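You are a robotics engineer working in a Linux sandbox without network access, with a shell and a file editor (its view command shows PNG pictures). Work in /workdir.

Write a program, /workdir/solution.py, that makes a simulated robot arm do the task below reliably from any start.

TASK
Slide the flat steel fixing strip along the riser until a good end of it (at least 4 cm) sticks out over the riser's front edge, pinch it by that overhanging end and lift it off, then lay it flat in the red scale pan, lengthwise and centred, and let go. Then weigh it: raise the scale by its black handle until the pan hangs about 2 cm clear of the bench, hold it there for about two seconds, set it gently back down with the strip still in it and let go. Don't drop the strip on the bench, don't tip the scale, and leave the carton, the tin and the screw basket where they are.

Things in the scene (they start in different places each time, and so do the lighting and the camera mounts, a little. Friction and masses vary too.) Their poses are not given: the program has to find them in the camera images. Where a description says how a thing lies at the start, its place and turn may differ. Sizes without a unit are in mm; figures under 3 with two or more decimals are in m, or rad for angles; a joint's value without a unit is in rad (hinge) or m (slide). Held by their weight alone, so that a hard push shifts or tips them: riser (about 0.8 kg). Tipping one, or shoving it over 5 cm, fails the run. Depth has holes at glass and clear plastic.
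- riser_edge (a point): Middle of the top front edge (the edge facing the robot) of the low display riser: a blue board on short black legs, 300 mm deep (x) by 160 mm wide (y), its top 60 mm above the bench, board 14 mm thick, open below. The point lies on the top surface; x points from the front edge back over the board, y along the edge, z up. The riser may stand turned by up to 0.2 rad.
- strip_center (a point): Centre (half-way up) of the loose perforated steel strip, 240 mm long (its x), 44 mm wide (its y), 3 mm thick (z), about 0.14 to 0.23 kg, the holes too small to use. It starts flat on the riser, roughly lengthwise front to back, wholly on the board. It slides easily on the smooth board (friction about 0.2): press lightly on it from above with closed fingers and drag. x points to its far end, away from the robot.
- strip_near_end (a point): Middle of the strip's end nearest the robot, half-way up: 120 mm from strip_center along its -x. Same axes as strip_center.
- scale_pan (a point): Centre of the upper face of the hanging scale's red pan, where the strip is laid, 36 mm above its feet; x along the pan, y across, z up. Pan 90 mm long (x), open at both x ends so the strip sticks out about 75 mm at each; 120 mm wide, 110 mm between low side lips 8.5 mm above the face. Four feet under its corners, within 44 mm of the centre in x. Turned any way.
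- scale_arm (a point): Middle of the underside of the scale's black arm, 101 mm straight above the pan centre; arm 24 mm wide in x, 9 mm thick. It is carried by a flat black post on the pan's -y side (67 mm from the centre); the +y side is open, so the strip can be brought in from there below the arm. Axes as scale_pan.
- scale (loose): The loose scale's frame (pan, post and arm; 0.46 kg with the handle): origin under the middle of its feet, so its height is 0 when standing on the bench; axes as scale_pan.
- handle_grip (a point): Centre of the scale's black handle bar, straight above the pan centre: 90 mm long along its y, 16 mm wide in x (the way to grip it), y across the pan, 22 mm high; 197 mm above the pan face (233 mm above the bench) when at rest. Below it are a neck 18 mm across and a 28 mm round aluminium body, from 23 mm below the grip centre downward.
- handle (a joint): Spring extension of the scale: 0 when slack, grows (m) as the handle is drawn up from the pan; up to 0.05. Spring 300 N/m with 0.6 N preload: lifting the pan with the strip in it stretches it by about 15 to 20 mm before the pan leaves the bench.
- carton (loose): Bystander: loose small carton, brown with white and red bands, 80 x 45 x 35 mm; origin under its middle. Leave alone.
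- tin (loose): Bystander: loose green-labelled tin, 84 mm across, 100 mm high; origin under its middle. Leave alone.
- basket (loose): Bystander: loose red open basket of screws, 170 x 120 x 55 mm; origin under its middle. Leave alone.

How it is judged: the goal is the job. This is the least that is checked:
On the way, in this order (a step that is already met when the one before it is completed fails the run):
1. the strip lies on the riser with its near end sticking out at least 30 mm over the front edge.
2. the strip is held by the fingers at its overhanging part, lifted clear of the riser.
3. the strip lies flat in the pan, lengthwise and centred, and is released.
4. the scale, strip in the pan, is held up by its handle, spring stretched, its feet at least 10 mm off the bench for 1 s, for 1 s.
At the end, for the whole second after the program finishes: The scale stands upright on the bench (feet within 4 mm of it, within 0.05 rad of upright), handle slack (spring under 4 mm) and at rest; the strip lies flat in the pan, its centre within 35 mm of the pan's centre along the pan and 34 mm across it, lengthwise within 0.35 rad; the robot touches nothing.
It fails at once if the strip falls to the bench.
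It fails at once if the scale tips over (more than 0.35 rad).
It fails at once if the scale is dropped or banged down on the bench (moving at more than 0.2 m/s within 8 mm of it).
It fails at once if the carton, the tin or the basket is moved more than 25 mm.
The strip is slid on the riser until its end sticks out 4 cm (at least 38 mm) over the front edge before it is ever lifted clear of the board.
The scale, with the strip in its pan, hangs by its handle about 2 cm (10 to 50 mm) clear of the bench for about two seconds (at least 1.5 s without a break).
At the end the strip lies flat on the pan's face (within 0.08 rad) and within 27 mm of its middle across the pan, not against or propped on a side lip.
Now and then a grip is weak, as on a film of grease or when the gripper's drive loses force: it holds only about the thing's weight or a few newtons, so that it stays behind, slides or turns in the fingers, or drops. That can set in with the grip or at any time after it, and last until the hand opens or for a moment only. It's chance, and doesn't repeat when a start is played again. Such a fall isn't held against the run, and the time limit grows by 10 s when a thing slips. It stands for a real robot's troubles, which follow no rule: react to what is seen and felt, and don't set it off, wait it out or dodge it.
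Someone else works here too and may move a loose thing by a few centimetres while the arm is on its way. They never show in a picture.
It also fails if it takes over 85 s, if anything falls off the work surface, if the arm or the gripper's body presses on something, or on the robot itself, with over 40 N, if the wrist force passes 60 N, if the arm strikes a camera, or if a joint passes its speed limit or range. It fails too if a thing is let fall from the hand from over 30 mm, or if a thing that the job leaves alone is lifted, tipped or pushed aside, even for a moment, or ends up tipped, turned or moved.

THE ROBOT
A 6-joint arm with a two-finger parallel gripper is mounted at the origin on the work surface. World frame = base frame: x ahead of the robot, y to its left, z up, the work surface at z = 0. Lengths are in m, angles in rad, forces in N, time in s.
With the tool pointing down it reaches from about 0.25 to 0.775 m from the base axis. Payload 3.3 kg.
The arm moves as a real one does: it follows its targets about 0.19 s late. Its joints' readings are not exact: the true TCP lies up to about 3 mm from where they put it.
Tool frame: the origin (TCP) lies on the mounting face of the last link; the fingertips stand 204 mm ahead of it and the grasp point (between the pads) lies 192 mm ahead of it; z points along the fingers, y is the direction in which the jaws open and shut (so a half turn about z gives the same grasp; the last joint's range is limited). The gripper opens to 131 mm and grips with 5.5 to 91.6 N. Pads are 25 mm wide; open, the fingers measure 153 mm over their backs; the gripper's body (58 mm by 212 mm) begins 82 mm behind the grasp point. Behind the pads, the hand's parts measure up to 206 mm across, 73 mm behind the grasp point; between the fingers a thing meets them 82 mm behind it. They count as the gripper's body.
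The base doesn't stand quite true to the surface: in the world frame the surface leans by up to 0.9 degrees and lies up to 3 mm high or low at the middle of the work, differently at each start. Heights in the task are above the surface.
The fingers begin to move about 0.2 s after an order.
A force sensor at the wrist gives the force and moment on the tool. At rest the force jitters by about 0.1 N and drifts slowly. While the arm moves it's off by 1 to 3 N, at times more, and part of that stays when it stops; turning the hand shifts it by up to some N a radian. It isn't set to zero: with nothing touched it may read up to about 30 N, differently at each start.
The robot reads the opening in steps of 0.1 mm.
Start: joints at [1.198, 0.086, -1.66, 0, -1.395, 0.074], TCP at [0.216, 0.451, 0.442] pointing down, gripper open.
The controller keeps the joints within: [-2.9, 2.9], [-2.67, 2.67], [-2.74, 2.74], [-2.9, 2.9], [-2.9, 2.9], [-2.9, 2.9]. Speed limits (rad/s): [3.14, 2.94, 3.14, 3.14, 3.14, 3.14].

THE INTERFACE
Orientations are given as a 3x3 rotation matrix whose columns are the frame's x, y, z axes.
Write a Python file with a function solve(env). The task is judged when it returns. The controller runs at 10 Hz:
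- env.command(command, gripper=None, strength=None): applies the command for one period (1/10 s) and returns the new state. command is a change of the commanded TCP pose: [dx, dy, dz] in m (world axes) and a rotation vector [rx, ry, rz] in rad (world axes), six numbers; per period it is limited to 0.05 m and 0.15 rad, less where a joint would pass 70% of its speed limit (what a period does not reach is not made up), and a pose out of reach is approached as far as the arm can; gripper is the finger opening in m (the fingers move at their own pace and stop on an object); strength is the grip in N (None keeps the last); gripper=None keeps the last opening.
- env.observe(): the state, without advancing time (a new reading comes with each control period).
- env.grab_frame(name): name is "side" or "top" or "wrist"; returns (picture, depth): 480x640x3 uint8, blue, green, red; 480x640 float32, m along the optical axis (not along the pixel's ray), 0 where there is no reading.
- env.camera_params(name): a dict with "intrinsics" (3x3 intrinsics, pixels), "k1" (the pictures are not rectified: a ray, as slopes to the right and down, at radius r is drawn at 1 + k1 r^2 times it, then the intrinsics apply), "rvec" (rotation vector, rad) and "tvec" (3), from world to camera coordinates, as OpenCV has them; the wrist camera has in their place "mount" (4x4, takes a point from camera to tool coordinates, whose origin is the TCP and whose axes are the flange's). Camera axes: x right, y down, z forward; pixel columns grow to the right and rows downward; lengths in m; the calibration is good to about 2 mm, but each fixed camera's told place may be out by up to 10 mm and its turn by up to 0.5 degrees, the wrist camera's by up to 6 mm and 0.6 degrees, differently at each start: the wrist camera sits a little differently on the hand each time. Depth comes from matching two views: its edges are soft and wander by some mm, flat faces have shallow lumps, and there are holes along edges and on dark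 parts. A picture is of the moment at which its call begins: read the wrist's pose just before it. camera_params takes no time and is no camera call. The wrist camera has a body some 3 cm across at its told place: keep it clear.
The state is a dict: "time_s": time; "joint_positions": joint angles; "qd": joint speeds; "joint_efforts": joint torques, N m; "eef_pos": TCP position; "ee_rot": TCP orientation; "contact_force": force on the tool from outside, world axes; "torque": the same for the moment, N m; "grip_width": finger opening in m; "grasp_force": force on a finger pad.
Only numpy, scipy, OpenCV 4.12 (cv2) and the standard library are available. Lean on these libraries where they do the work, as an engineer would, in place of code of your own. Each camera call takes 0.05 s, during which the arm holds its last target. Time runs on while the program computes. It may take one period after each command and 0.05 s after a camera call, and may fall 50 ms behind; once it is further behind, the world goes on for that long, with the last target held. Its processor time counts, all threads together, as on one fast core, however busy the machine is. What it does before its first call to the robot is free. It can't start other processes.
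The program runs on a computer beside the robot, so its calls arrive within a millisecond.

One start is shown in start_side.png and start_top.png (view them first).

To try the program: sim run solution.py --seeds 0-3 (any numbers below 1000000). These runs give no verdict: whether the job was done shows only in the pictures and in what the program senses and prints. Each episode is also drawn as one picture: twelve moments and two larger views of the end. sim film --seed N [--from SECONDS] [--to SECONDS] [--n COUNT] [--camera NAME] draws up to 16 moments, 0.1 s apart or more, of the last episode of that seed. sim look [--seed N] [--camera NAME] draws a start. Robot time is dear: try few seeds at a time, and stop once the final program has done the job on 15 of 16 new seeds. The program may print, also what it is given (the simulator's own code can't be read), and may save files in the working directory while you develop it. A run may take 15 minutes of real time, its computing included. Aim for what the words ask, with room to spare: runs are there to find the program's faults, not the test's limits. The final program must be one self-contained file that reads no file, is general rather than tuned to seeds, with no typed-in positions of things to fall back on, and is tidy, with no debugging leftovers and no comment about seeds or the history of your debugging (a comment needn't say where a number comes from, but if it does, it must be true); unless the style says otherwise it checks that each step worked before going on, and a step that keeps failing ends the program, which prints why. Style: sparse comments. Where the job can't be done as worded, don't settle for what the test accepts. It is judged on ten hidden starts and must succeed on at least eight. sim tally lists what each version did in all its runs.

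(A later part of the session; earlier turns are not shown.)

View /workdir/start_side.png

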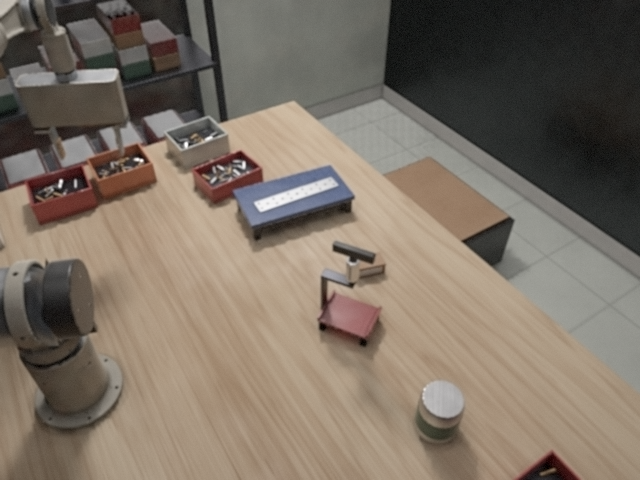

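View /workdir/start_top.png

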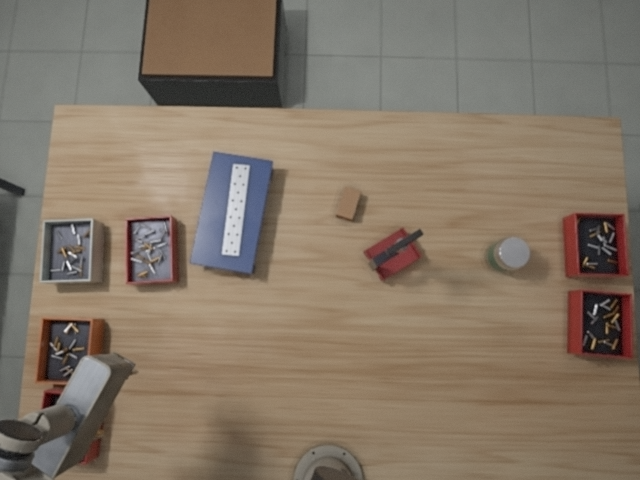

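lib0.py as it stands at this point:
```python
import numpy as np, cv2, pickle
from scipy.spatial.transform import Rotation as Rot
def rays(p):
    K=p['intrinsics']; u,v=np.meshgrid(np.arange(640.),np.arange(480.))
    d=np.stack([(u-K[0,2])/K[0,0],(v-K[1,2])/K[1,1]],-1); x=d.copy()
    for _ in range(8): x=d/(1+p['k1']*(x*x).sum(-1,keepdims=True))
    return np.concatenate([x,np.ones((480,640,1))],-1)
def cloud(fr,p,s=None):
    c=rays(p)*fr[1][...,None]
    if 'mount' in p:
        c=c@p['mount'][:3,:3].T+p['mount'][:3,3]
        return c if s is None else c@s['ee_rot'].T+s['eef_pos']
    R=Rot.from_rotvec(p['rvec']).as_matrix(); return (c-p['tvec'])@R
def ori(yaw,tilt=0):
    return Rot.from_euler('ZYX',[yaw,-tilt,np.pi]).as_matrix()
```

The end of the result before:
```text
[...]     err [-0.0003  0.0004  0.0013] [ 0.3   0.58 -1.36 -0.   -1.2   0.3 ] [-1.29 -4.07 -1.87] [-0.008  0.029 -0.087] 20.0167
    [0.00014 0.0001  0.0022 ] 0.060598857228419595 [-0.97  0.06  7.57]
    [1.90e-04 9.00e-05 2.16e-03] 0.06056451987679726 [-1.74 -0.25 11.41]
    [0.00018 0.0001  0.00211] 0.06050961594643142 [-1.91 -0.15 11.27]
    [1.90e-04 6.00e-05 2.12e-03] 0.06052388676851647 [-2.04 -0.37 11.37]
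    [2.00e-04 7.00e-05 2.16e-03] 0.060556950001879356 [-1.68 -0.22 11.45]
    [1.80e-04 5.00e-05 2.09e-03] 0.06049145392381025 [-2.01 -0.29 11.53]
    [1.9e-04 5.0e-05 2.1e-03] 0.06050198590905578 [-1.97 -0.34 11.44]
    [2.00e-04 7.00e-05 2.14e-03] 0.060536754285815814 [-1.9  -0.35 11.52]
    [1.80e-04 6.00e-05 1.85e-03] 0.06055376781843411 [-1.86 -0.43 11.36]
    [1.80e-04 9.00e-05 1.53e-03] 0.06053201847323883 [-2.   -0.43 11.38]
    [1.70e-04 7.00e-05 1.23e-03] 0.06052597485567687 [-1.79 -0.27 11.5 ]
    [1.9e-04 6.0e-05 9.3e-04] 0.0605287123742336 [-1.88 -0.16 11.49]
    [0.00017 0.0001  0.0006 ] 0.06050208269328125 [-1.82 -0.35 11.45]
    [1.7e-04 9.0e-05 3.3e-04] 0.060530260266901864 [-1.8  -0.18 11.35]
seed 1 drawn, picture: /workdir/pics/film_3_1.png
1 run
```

```bash
cd /workdir; python3 -c "
import cv2,numpy as np,pickle,glob
log,pics=pickle.load(open('data/ex1.pkl','rb'))
im=[p[2][0] for p in pics[3:]]
cv2.imwrite('m.png',np.vstack([np.hstack(im[i:i+3]) for i in (0,3,6)]))
r=[]
for p in pics[3:]:
    z=p[2][1];c=cv2.applyColorMap(np.uint8(np.clip((z-.1)/.45,0,1)*255),cv2.COLORMAP_JET); c[z==0]=0; r.append(c)
cv2.imwrite('d.png',np.vstack([np.hstack(r[i:i+3]) for i in (0,3,6)]))
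for s,p,R in log[-62:-20]: print(round(s['time_s'],2),(s['eef_pos'][2]-.204).round(5),(p[2]-.204).round(5),s['contact_force'].round(2),s['grip_width'])
for s,p,R in log[:50]: print(round(s['time_s'],2),(s['eef_pos']-p).round(4),s['contact_force'].round(2),s['grip_width'])
"
```

View /workdir/m.png

View /workdir/d.png

View /workdir/pics/film_3_1.png

```text
20.37 0.08482 0.0829 [-1.15 -4.27 -1.75] 0.000441
20.47 0.08434 0.0822 [-1.04 -4.18 -2.02] 0.000441
20.57 0.08385 0.0815 [-1.09 -4.31 -1.79] 0.000441
20.67 0.08337 0.0808 [-1.2  -4.22 -1.72] 0.000441
20.77 0.08296 0.0801 [-1.14 -4.34 -1.49] 0.000441
20.87 0.08246 0.0794 [-1.17 -4.6  -1.48] 0.000441
20.97 0.08139 0.0787 [-1.07 -4.2  -1.68] 0.000441
21.07 0.08015 0.078 [-1.23 -4.22 -1.48] 0.000441
21.17 0.07925 0.0773 [-1.1  -4.15 -1.82] 0.000441
21.27 0.07842 0.0766 [-0.73 -4.11 -1.9 ] 0.000441
21.37 0.07768 0.0759 [-0.85 -4.21 -1.65] 0.000441
21.47 0.07694 0.0752 [-1.09 -4.21 -1.64] 0.000441
21.57 0.07622 0.0745 [-1.24 -4.34 -1.53] 0.000441
21.67 0.07547 0.0738 [-1.15 -4.12 -1.35] 0.000441
21.77 0.07483 0.0731 [-1.11 -4.11 -1.41] 0.000441
21.87 0.07408 0.0724 [-1.21 -4.36 -1.25] 0.000441
21.97 0.07338 0.0717 [-1.26 -4.07 -1.71] 0.000441
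22.07 0.07271 0.071 [-0.67 -4.07 -1.6 ] 0.000441
22.17 0.07198 0.0703 [-0.9  -3.92 -1.57] 0.000441
22.27 0.07135 0.0696 [-0.63 -4.14 -1.63] 0.000441
22.37 0.07059 0.0689 [-1.24 -4.   -1.53] 0.000441
22.47 0.0699 0.0682 [-1.19 -4.14 -1.31] 0.000441
22.57 0.06919 0.0675 [-1.02 -3.92 -1.56] 0.000441
22.67 0.06848 0.0668 [-1.06 -4.25 -1.46] 0.000441
22.77 0.06778 0.0661 [-1.12 -4.   -1.26] 0.000441
22.87 0.06707 0.0654 [-0.88 -4.06 -1.47] 0.000441
22.97 0.06641 0.0647 [-0.94 -3.77 -1.35] 0.000441
23.07 0.06569 0.064 [-1.02 -3.61 -1.55] 0.000441
23.17 0.06496 0.0633 [-0.86 -4.1  -1.43] 0.000441
23.27 0.06427 0.0626 [-1.03 -3.83 -1.52] 0.000441
23.37 0.06357 0.0619 [-1.11 -4.23 -1.45] 0.000441
23.47 0.06288 0.0612 [-0.98 -4.1  -1.39] 0.000441
23.57 0.06216 0.0605 [-1.36 -3.9  -1.65] 0.000441
23.67 0.06149 0.0598 [-1.26 -4.12 -1.46] 0.000441
23.77 0.0608 0.0591 [-0.76 -4.03 -1.56] 0.000441
23.87 0.0606 0.0584 [-2.3  -3.91  5.44] 0.000441
23.97 0.0606 0.0584 [-2.63 -4.19  5.98] 0.000441
24.07 0.06056 0.0584 [-3.39 -4.5   9.83] 0.000441
24.17 0.06051 0.0584 [-3.57 -4.4   9.69] 0.000441
24.27 0.06052 0.0584 [-3.7  -4.62  9.78] 0.000441
24.37 0.06056 0.0584 [-3.34 -4.46  9.87] 0.000441
24.47 0.06049 0.0584 [-3.67 -4.53  9.95] 0.000441
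0.32 [-0.0006  0.0014 -0.0002] [ 0.56 -4.03 -1.7 ] 0.131124
0.42 [-0.0025  0.0053 -0.0007] [ 0.67 -3.69 -1.91] 0.131124
0.52 [-0.0045  0.0103 -0.0012] [-0.14 -2.95 -1.4 ] 0.116718
0.62 [-0.0064  0.0142 -0.0017] [-0.07 -3.05 -2.1 ] 0.094374
0.72 [-0.0079  0.0179 -0.0021] [ 0.67 -3.38 -2.89] 0.071148
0.82 [-0.0095  0.0212 -0.0023] [ 0.06 -3.09 -2.33] 0.047775
0.92 [-0.011   0.0245 -0.0026] [-0.29 -3.34 -2.27] 0.024402
1.02 [-0.0124  0.0277 -0.003 ] [ 0.37 -4.29 -1.25] 0.00441
1.12 [-0.0138  0.0308 -0.0034] [-0.54 -4.03 -2.23] 0.000588
1.22 [-0.015   0.0336 -0.0038] [ 0.12 -3.48 -2.08] 0.000441
1.32 [-0.0162  0.0363 -0.0041] [ 0.25 -3.86 -0.52] 0.000441
1.42 [-0.0172  0.0386 -0.0044] [ 1.16 -3.85 -1.94] 0.000441
1.52 [-0.0182  0.0408 -0.0046] [ 0.27 -4.58 -1.38] 0.000441
1.62 [-0.0191  0.0427 -0.0048] [-1.1  -1.96 -3.27] 0.000441
1.72 [-0.0198  0.0443 -0.005 ] [-0.82 -4.37 -2.22] 0.000441
1.82 [-0.0205  0.0457 -0.0052] [ 0.37 -2.63 -0.87] 0.000441
1.92 [-0.021   0.0469 -0.0053] [ 0.22 -3.8  -0.68] 0.000441
2.02 [-0.0215  0.0478 -0.0055] [-0.4  -3.92 -2.08] 0.000441
2.12 [-0.0224  0.0481 -0.0074] [-0.8  -3.31 -2.55] 0.000441
2.22 [-0.0235  0.0482 -0.008 ] [ 1.09 -3.82 -3.63] 0.000441
2.32 [-0.0243  0.0482 -0.0063] [ 1.18 -3.64 -0.76] 0.000441
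2.42 [-0.0245  0.0483 -0.0058] [-0.22 -5.4  -0.79] 0.000441
2.52 [-0.0244  0.0481 -0.0057] [-0.73 -3.59  0.06] 0.000441
2.62 [-0.0242  0.0476 -0.0055] [ 0.48 -3.74  0.3 ] 0.000441
2.72 [-0.0239  0.0468 -0.0053] [-0.1  -5.56 -0.89] 0.000441
2.82 [-0.0234  0.0457 -0.005 ] [-1.41 -4.83 -0.1 ] 0.000441
2.92 [-0.0228  0.0443 -0.0047] [-1.5  -4.93 -1.9 ] 0.000441
3.02 [-0.0221  0.0426 -0.0044] [-0.64 -4.51 -2.45] 0.000441
3.12 [-0.0212  0.0407 -0.004 ] [ 0.15 -4.97 -1.42] 0.000441
3.22 [-0.0202  0.0384 -0.0035] [ 0.08 -3.94 -2.71] 0.000441
3.32 [-0.0191  0.0359 -0.0031] [-1.22 -4.24 -2.58] 0.000441
3.42 [-0.0179  0.033  -0.0027] [ 0.48 -4.09 -0.69] 0.000441
3.52 [-0.0165  0.0299 -0.0023] [-3.1  -4.5  -1.56] 0.000441
3.62 [-0.015   0.0266 -0.0018] [-0.48 -4.6  -3.02] 0.000441
3.72 [-0.0134  0.023  -0.0013] [-0.71 -4.21 -1.84] 0.000441
3.82 [-0.0117  0.0191 -0.0008] [-0.15 -4.27 -2.18] 0.000441
3.92 [-0.0097  0.0149 -0.0004] [-2.24 -3.85 -2.79] 0.000441
4.02 [-0.007   0.0105  0.0002] [-1.43 -4.07 -2.23] 0.000441
4.12 [-0.0039  0.0058  0.0003] [-0.48 -4.44 -1.35] 0.000441
4.22 [-0.0017  0.0024  0.0002] [-0.93 -4.68 -1.81] 0.000441
4.32 [-0.0007  0.001   0.0003] [-0.92 -4.18 -1.88] 0.000441
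4.42 [-0.0004  0.0006  0.0005] [-1.17 -4.02 -1.64] 0.000441
4.52 [-0.0003  0.0004  0.0006] [-1.14 -3.96 -1.85] 0.000441
4.62 [-0.0002  0.0003  0.0006] [-1.26 -4.01 -1.93] 0.000441
4.72 [-0.0001  0.0002  0.0006] [-1.34 -3.9  -1.94] 0.000441
4.87 [ 0.0054 -0.      0.0053] [-0.84 -3.75 -1.62] 0.000441
4.97 [ 0.0174 -0.0009  0.0138] [-0.64 -5.23 -0.67] 0.000441
5.07 [ 0.0262 -0.0012  0.0193] [-1.26 -4.45 -1.24] 0.014994
5.17 [ 0.0268 -0.0011  0.0203] [-1.27 -4.6  -1.42] 0.037191
5.27 [ 0.0183 -0.0008  0.0143] [-1.2  -3.96 -3.24] 0.056153999999999996
```

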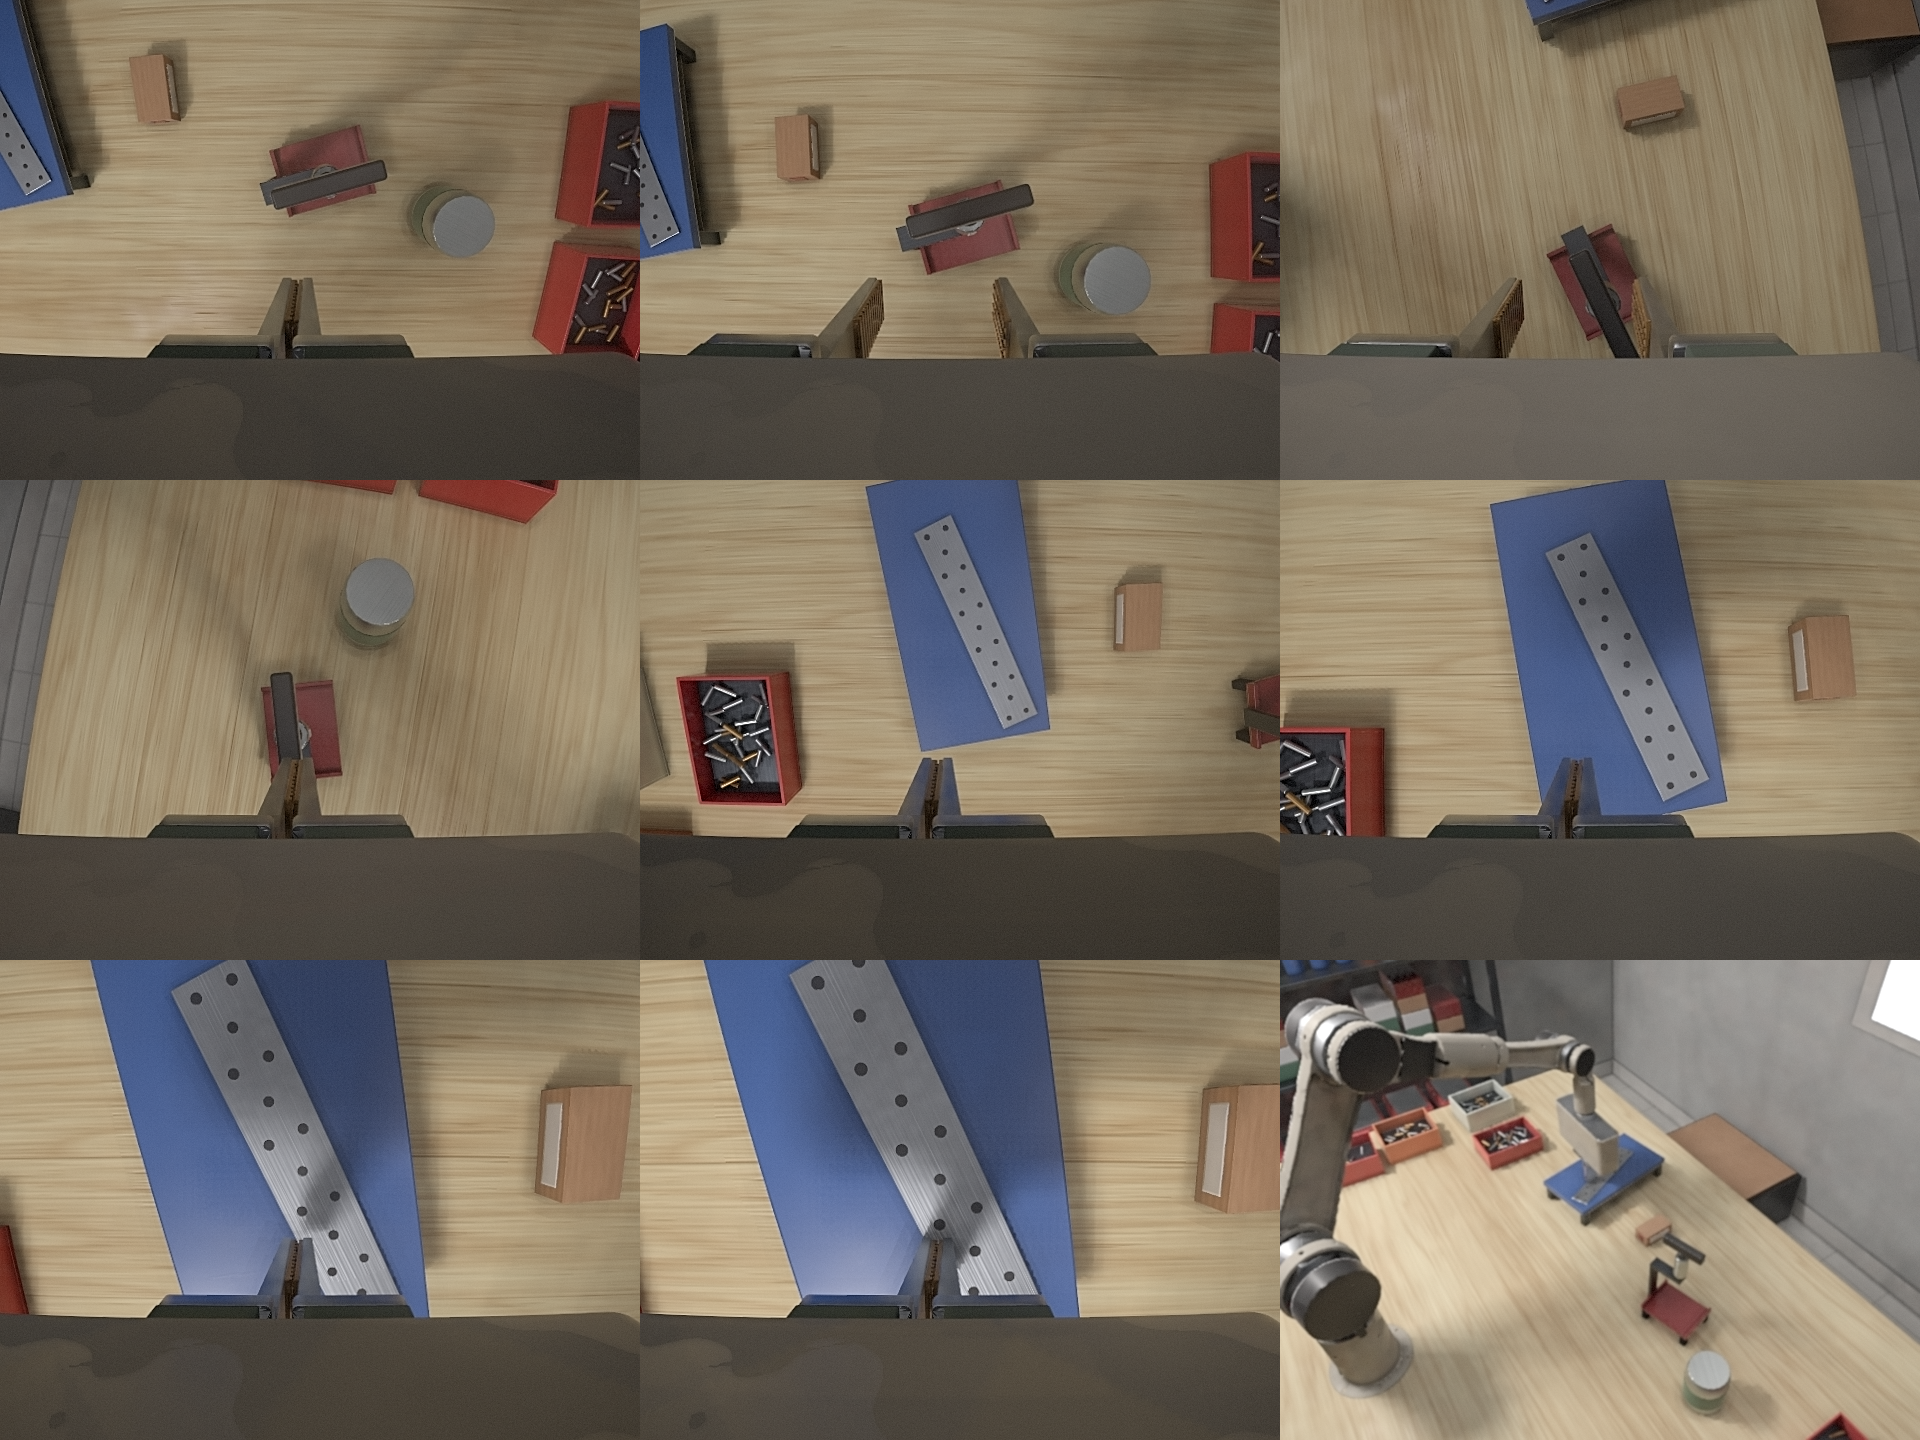

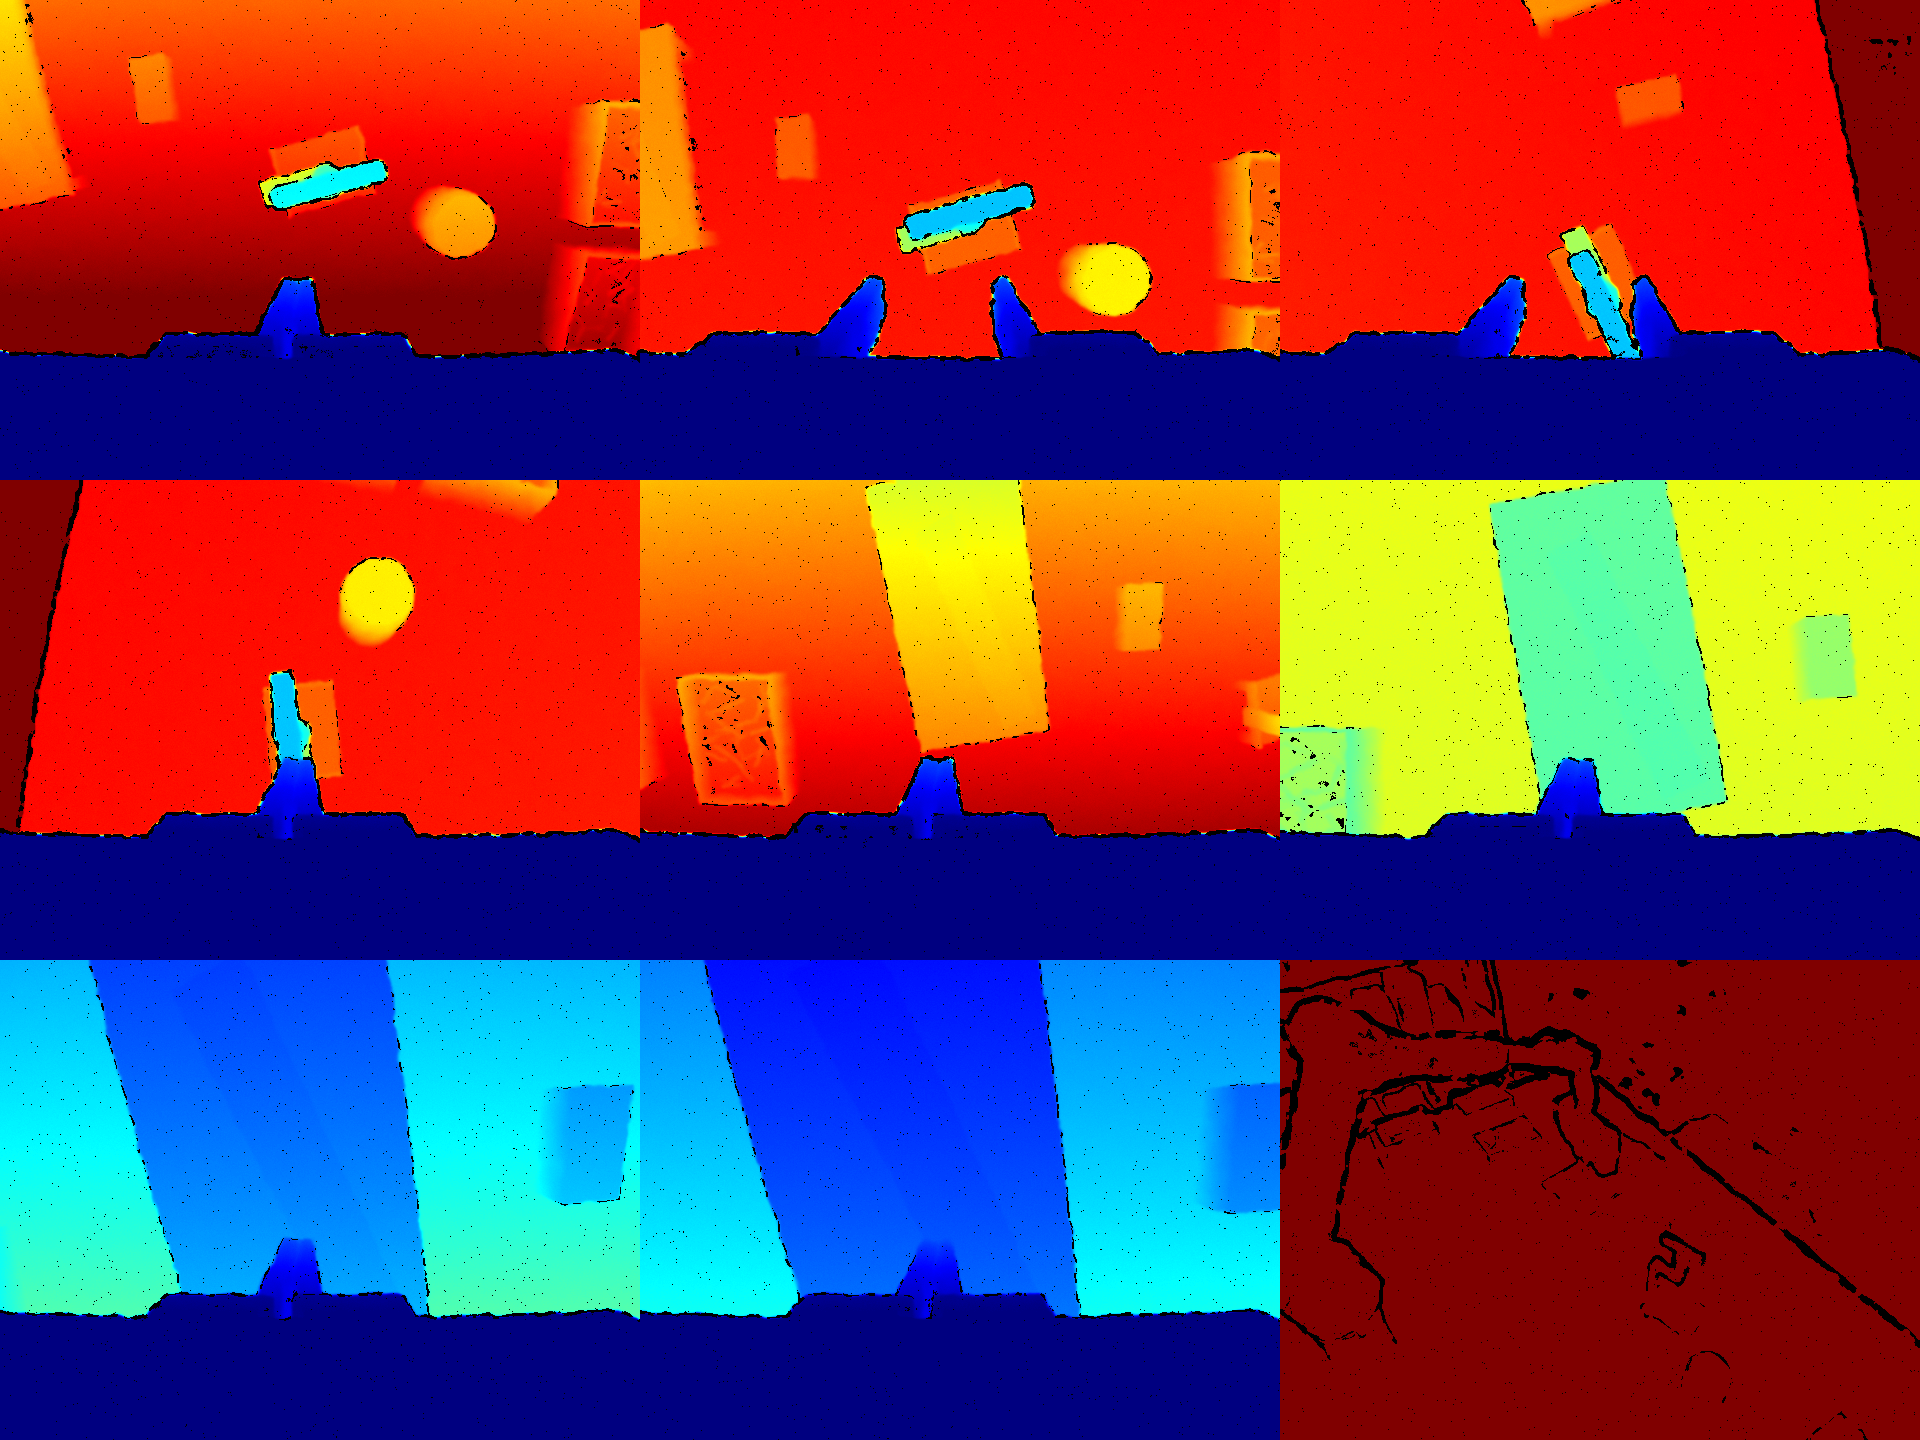

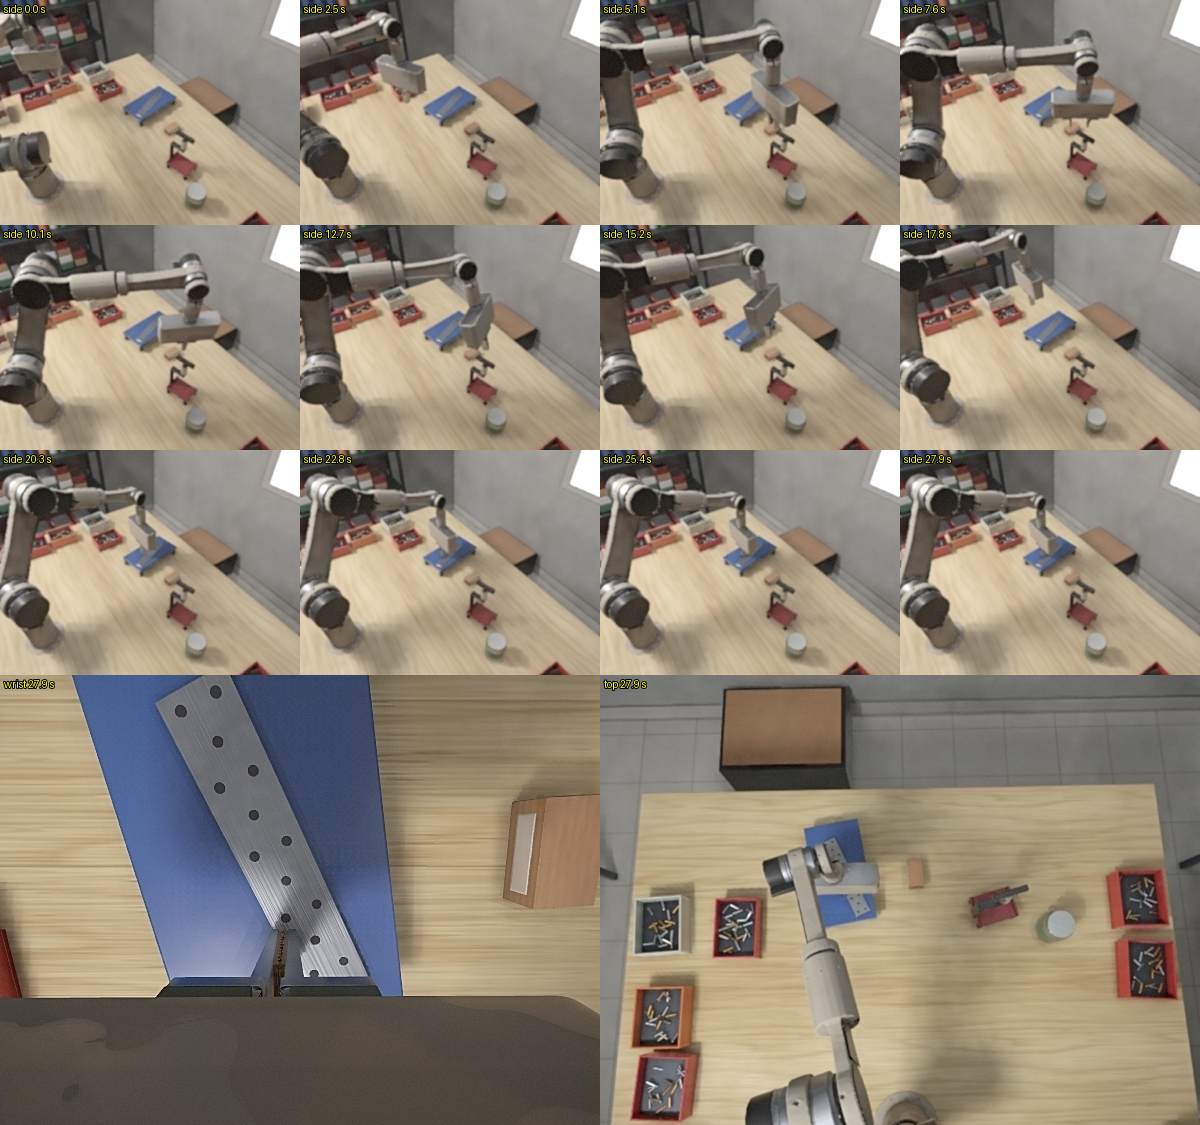

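```bash
cd /workdir; cat > kin.py <<'E'
from lib0 import *
from scipy.optimize import least_squares
log,pics=pickle.load(open('data/ex1.pkl','rb'))
Q=np.array([l[0]['joint_positions'] for l in log]);P=np.array([l[0]['eef_pos'] for l in log]);RR=np.array([l[0]['ee_rot'] for l in log])
import itertools
best=[]
for sg in itertools.product([1,-1],repeat=2):
  ax=np.array([[0,0,1],[0,1,0],[0,-1,0],[0,0,sg[0]],[0,-1,0],[0,0,sg[1]]])
  def rots(q):
    R=Rot.identity(len(q));o=[]
    for i in range(6): R=R*Rot.from_rotvec(q[:,i:i+1]*ax[i]); o.append(R.as_matrix())
    return o
  o=rots(Q); E=Rot.from_matrix(o[-1].transpose(0,2,1)@RR); print(sg,E.mean().as_matrix().round(3).tolist(),(E*E.mean().inv()).magnitude().max())
  A=np.concatenate([np.tile(np.eye(3),(len(Q),1,1))]+o,2).reshape(-1,21)
  x=np.linalg.lstsq(A,P.ravel(),rcond=1e-4)[0]; print(x.reshape(7,3).round(4),abs(A@x-P.ravel()).max())
for n,s,fr,p in pics:
    if n!='wrist': 
        C=cloud(fr,p); print(n,-Rot.from_rotvec(p['rvec']).inv().apply(p['tvec']))
    else: C=cloud(fr,p,s)
    m=(fr[1]>0)&(abs(C[...,2])<.015)&(C[...,0]>.2)&(C[...,0]<.85)&(abs(C[...,1])<.6)
    X=C[m]; A=np.c_[X[:,0]-.55,X[:,1],np.ones(len(X))]
    for k in range(3):
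        x=np.linalg.lstsq(A,X[:,2],rcond=None)[0]; r=A@x-X[:,2]; g=abs(r)<2.5*r.std(); A=A[g];X=X[g]
    print(n,x.round(4),r.std().round(5))
n,s,fr,p=pics[7]
T=cloud(fr,p); m=(fr[1]>0)&(T[...,2]<.23)
for z in np.arange(.06,.215,.005):
    X=T[m&(abs(T[...,2]-z)<.0025)]
    if len(X)>3: print(z.round(3),len(X),np.percentile(X[:,0],[3,50,97]).round(4),np.percentile(X[:,1],[3,50,97]).round(4))
cv2.imwrite('m.png',np.hstack([cv2.resize(pics[k][2][0][250:370,180:420],None,fx=4,fy=4,interpolation=cv2.INTER_CUBIC) for k in (7,4)]))
E
python3 kin.py
```

View /workdir/m.png

```text
(1, 1) [[-1.0, -0.0, 0.0], [0.0, -1.0, -0.0], [0.0, 0.0, 1.0]] 5.355294971609227e-16
[[ 0.      0.      0.1395]
 [ 0.      0.0045  0.1395]
 [-0.      0.0045  0.3918]
 [ 0.      0.0045  0.2361]
 [-0.     -0.0252  0.2361]
 [-0.     -0.0252  0.0723]
 [-0.     -0.      0.0723]] 5.551115123125783e-16
(1, -1) [[-0.839, 0.545, -0.0], [-0.545, -0.839, 0.0], [0.0, 0.0, 1.0]] 3.110804695567612
[[ 0.     -0.      0.1395]
 [-0.      0.0045  0.1395]
 [-0.      0.0045  0.3918]
 [-0.      0.0045  0.2361]
 [-0.     -0.0252  0.2361]
 [ 0.     -0.0252  0.0723]
 [-0.      0.      0.0723]] 1.8318679906315083e-15
(-1, 1) [[-0.99, -0.01, -0.138], [0.013, -1.0, -0.019], [-0.138, -0.021, 0.99]] 0.3880510851336613
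[[ 0.002   0.0005  0.1414]
 [-0.011  -0.0279  0.1414]
 [-0.0059 -0.0279  0.3896]
 [ 0.2858 -0.0279  0.2427]
 [-0.2902  0.0239  0.2427]
 [-0.0027  0.0239  0.0741]
 [ 0.0012 -0.0006  0.0741]] 0.005767880863120467
(-1, -1) [[-0.854, 0.519, 0.022], [-0.519, -0.851, -0.078], [-0.022, -0.078, 0.997]] 3.1124113467146888
[[ 0.0014 -0.0019  0.1391]
 [-0.0114 -0.0268  0.1391]
 [-0.0059 -0.0268  0.3892]
 [ 0.2773 -0.0268  0.2429]
 [-0.2798  0.0238  0.2429]
 [-0.0027  0.0238  0.0707]
 [-0.0005 -0.0016  0.0707]] 0.005824444345791269
top [0.38144689 0.01447878 1.31277356]
top [-0.0166  0.0057 -0.0011] 0.00322
side [ 0.13420091 -0.7457143   1.00561788]
side [-0.0095 -0.0017 -0.0116] 0.00243
wrist [-0.016  -0.0002  0.0005] 0.00083
wrist [-0.0136  0.0009  0.0021] 0.00097
wrist [-0.0137 -0.0001  0.0017] 0.0009
wrist [-0.0126 -0.0053 -0.0004] 0.0009
wrist [-0.0086  0.0027  0.0019] 0.00089
wrist [-0.0139  0.0032  0.0008] 0.00092
wrist [-0.014   0.0026  0.0007] 0.00076
wrist [-0.0138  0.0029  0.0009] 0.00071
wrist [-0.0137  0.0029  0.0009] 0.00068
side [ 0.13420091 -0.7457143   1.00561788]
side [-0.0103 -0.0015 -0.0116] 0.00251
0.06 1016 [0.0254 0.0265 0.0276] [-0.0454  0.0458  0.0605]
0.065 13734 [0.0251 0.0261 0.0271] [-0.0455  0.008   0.0604]
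0.07 13439 [0.025  0.0259 0.0269] [-0.0494  0.0072  0.064 ]
0.075 11833 [0.0249 0.0258 0.0267] [-0.0531  0.0078  0.0681]
0.08 10432 [0.0248 0.0257 0.0266] [-0.0574  0.0071  0.0726]
0.085 8989 [0.0248 0.0256 0.0264] [-0.0613  0.0077  0.077 ]
0.09 8285 [0.0246 0.0255 0.0263] [-0.0654  0.008   0.0807]
0.095 7175 [0.0245 0.0253 0.0261] [-0.0698  0.0066  0.084 ]
0.1 2794 [0.0236 0.0249 0.0257] [-0.0714  0.0071  0.0845]
0.105 1333 [0.0205 0.0223 0.0235] [-0.0629  0.004   0.0788]
0.11 2267 [0.0189 0.022  0.0228] [-0.0383  0.0015  0.0327]
0.115 1560 [0.0158 0.022  0.0227] [-0.0384  0.0006  0.0341]
0.12 297 [0.0119 0.02   0.0215] [-0.0618  0.0001  0.0891]
0.125 166 [0.0073 0.0168 0.0189] [-0.0896 -0.0073  0.1041]
0.13 159 [0.0044 0.0108 0.0164] [-0.1001 -0.0067  0.1109]
0.135 175 [0.0014 0.0102 0.0138] [-0.0875 -0.0066  0.0809]
0.14 254 [-0.0012  0.0104  0.0116] [-0.0558 -0.0064  0.0635]
0.145 316 [-0.0024  0.0102  0.0111] [-0.0148 -0.0061  0.008 ]
0.15 526 [-0.0055  0.0085  0.011 ] [-0.0137 -0.005   0.0064]
0.155 356 [0.0003 0.0099 0.011 ] [-0.0139 -0.004   0.0306]
0.16 228 [-0.0029  0.01    0.0109] [-0.0186 -0.0037  0.0211]
0.165 206 [0.005  0.0097 0.0106] [-0.0133 -0.002   0.0063]
0.17 191 [-0.003   0.0098  0.0105] [-0.0139 -0.0034  0.0063]
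0.175 170 [-0.0047  0.0098  0.0106] [-0.0129 -0.0043  0.0063]
0.18 150 [-0.0107  0.0097  0.0107] [-0.0125 -0.0034  0.008 ]
0.185 133 [0.0008 0.0097 0.0107] [-0.0152 -0.0043  0.0043]
0.19 116 [-0.0255  0.0096  0.0106] [-0.0172 -0.0025  0.0068]
0.195 64 [-0.0161  0.0094  0.0104] [-0.036  -0.0045  0.0069]
0.2 30 [-0.0384  0.0075  0.0095] [-0.0423 -0.0031  0.0142]
0.205 17 [-0.0457  0.005   0.0074] [-0.1341 -0.0037  0.111 ]
0.21 14 [-0.0297  0.0048  0.0057] [-0.1043 -0.0094  0.0032]
```

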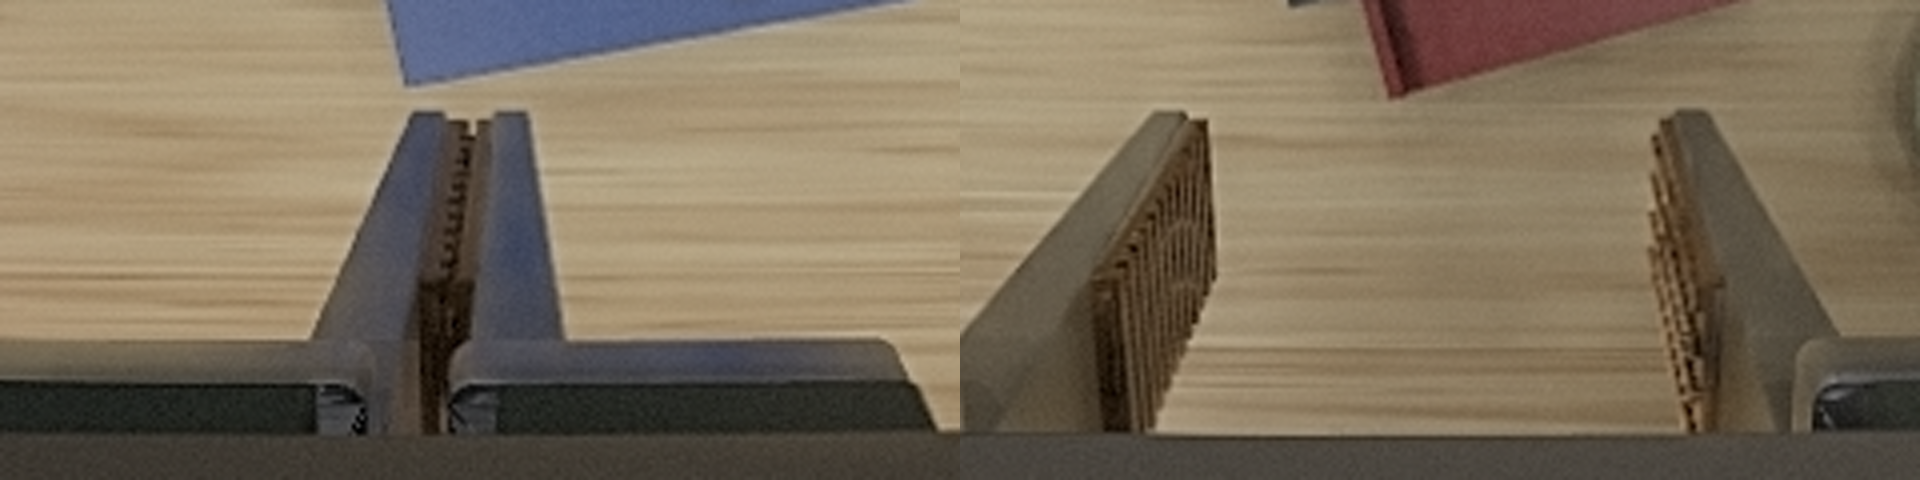

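```bash
cd /workdir; cat > cal.py <<'E'
from lib0 import *
import glob
log,pics=pickle.load(open('data/ex1.pkl','rb'))
L=[(d['s'],)+d['wrist'] for d in (pickle.load(open(f,'rb')) for f in sorted(glob.glob('data/cap*')))]+[pics[k][1:] for k in (2,4,5)]
for s,fr,p in L:
    T=cloud(fr,p); w=s['grip_width']; ok=fr[1]>0; c=p['mount'][:3,3]; o=[]
    for sg in (1,-1):
        m=ok&(abs(T[...,1]-sg*w/2)<.02)&(T[...,2]>.16)&(T[...,2]<.22)&(abs(T[...,0])<.03)
        m=cv2.morphologyEx(m.astype(np.uint8),cv2.MORPH_OPEN,np.ones((3,3)))>0
        X=T[m]; B=X[X[:,2]<.19]; face=np.percentile(B[:,0],85); y=np.median(B[B[:,0]<face-.006,1])
        sl=np.sort((X[:,0]-c[0])/(X[:,2]-c[2]))[-8]
        o.append((face,y-sg*w/2,c[2]+(face-c[0])/sl,np.sort(X[:,2])[-20]))
    print(np.round(o,4).tolist())
n,s,fr,p=pics[10]; C=cloud(fr,p,s); print(np.median(C[230:260,300:320].reshape(-1,3),0))
r=[]
for k in (8,9,7):
    n,s,fr,p=pics[k]; C=cloud(fr,p,s); h=C[...,2]-(-.0138*(C[...,0]-.55)+.003*C[...,1]+.0008)
    r.append(np.vstack([cv2.applyColorMap(np.uint8(np.clip((h-.056)/.011,0,1)*255),cv2.COLORMAP_JET),cv2.applyColorMap(np.uint8(np.clip(cv2.cvtColor(fr[0],cv2.COLOR_BGR2HSV)[...,1]*2.,0,255)),cv2.COLORMAP_JET)]))
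cv2.imwrite('m.png',np.hstack(r))
for s,p,R in log[50:110]: print(round(s['time_s'],1),(s['ee_rot'].T@s['torque']).round(3),s['contact_force'].round(1))
E
python3 cal.py
```

View /workdir/m.png

```text
[[0.0102, -0.0032, 0.2004, 0.2083], [0.0095, -0.0033, 0.1975, 0.2082]]
[[0.0094, 0.0025, 0.1979, 0.2077], [0.0089, 0.0023, 0.1959, 0.2069]]
[[0.0103, -0.0033, 0.2002, 0.2085], [0.0095, -0.0033, 0.1975, 0.2076]]
[[0.0104, -0.0034, 0.1971, 0.2072], [0.0098, -0.0036, 0.1984, 0.2096]]
[[0.0105, -0.0037, 0.1967, 0.2019], [0.01, -0.0036, 0.1965, 0.2068]]
[0.66678174 0.15562201 0.0626716 ]
5.4 [-0.009 -0.372  0.058] [-2.2 -4.4 -2.6]
5.5 [-0.028 -0.395  0.078] [-2.2 -4.1 -2.1]
5.6 [-0.026 -0.377  0.067] [-0.7 -3.8 -1.5]
5.7 [-0.02  -0.366  0.069] [-1.6 -4.2 -1.9]
5.8 [-0.021 -0.348  0.062] [-1.8 -3.9 -1.9]
5.9 [-0.023 -0.369  0.089] [-1.3 -4.  -1.8]
6.0 [-0.024 -0.375  0.073] [-1.6 -3.9 -2. ]
6.1 [-0.026 -0.365  0.087] [-1.5 -3.8 -1.9]
6.2 [-0.012 -0.388  0.075] [-2.  -3.6 -1.9]
6.3 [-0.009 -0.409  0.062] [-2.  -4.1 -2.4]
6.4 [-0.014 -0.38   0.083] [-1.4 -3.8 -1.5]
6.5 [-0.003 -0.37   0.081] [-1.5 -4.6 -2. ]
6.6 [-0.006 -0.382  0.063] [-1.5 -3.9 -2.5]
6.7 [-0.026 -0.373  0.069] [-2.1 -5.6 -1.4]
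6.8 [-0.    -0.377  0.067] [-1.1 -4.  -3.4]
6.9 [-0.015 -0.388  0.078] [-2.1 -3.8 -2.4]
7.0 [-0.034 -0.386  0.076] [-0.9 -4.6 -2.1]
7.1 [-0.011 -0.353  0.079] [-1.5 -3.  -1.4]
7.2 [ 0.001 -0.373  0.068] [-0.4 -4.1 -2.6]
7.3 [-0.016 -0.359  0.058] [-0.8 -5.2 -1.9]
7.4 [-0.011 -0.377  0.051] [-0.2 -4.6 -2.1]
7.5 [ 0.012 -0.354  0.044] [-0.3 -4.4 -1.6]
7.6 [-0.    -0.354  0.058] [-0.5 -4.4 -2.7]
7.7 [-0.005 -0.362  0.053] [ 0.5 -4.3 -1.4]
7.8 [-0.027 -0.361  0.047] [-0.4 -3.9 -0.6]
7.9 [ 0.002 -0.377  0.041] [-0.2 -4.6 -1.6]
8.0 [-0.002 -0.375  0.043] [ 0.4 -3.4 -1.2]
8.1 [-0.007 -0.366  0.043] [ 0.9 -3.6 -1.7]
8.2 [-0.004 -0.393  0.023] [ 0.9 -3.3 -2.7]
8.3 [-0.014 -0.374  0.032] [ 0.4 -4.1 -2. ]
8.4 [ 0.002 -0.376  0.043] [ 0.9 -3.9 -1.5]
8.5 [-0.002 -0.378  0.04 ] [ 0.5 -3.8 -1.9]
8.6 [-0.01  -0.348  0.037] [ 0.8 -3.6 -2.1]
8.7 [ 0.008 -0.367  0.029] [ 0.7 -3.7 -2.1]
8.8 [-0.019 -0.381  0.036] [ 0.7 -3.9 -1.8]
8.9 [-0.008 -0.377  0.042] [ 0.6 -3.6 -2. ]
9.1 [-0.014 -0.385  0.03 ] [ 0.6 -3.6 -2. ]
9.2 [-0.011 -0.395  0.024] [ 0.6 -3.9 -2. ]
9.3 [-0.009 -0.387  0.019] [ 0.9 -3.5 -2. ]
9.4 [ 0.01  -0.364  0.04 ] [ 0.6 -4.1 -1.4]
9.5 [-0.02  -0.39   0.034] [ 0.8 -3.7 -2.2]
9.6 [-0.003 -0.375  0.031] [ 0.8 -3.7 -1.7]
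9.7 [-0.017 -0.358  0.06 ] [ 1.1 -4.2 -1.9]
9.8 [ 0.003 -0.355  0.045] [ 0.7 -4.1 -1.2]
9.9 [-0.022 -0.379  0.055] [ 1.  -4.3 -1.7]
10.0 [-0.01  -0.383  0.048] [ 0.1 -4.3 -2.8]
10.1 [-0.004 -0.382  0.029] [ 1.1 -4.1 -2. ]
10.2 [-0.004 -0.377  0.046] [ 0.1 -4.  -1. ]
10.3 [-0.023 -0.375  0.045] [ 0.9 -5.  -1.1]
10.4 [-0.005 -0.352  0.059] [ 0.4 -4.7 -1.5]
10.5 [-0.015 -0.366  0.054] [ 0.2 -4.7 -1.8]
10.6 [-0.029 -0.383  0.05 ] [-0.2 -4.3 -2.9]
10.7 [-0.009 -0.375  0.079] [-0.8 -4.4 -1.9]
10.8 [-0.016 -0.361  0.066] [-1.1 -4.  -2.4]
10.9 [-0.047 -0.372  0.06 ] [-1.7 -4.2 -1.8]
11.0 [-0.022 -0.368  0.08 ] [-0.7 -4.1 -0.9]
11.1 [-0.013 -0.369  0.093] [-1.9 -4.1 -1.3]
11.2 [-0.029 -0.36   0.085] [-1.1 -4.5 -2. ]
11.3 [-0.022 -0.391  0.068] [-0.8 -4.2 -2. ]
11.4 [-0.032 -0.362  0.074] [-0.8 -3.7 -1.3]
```

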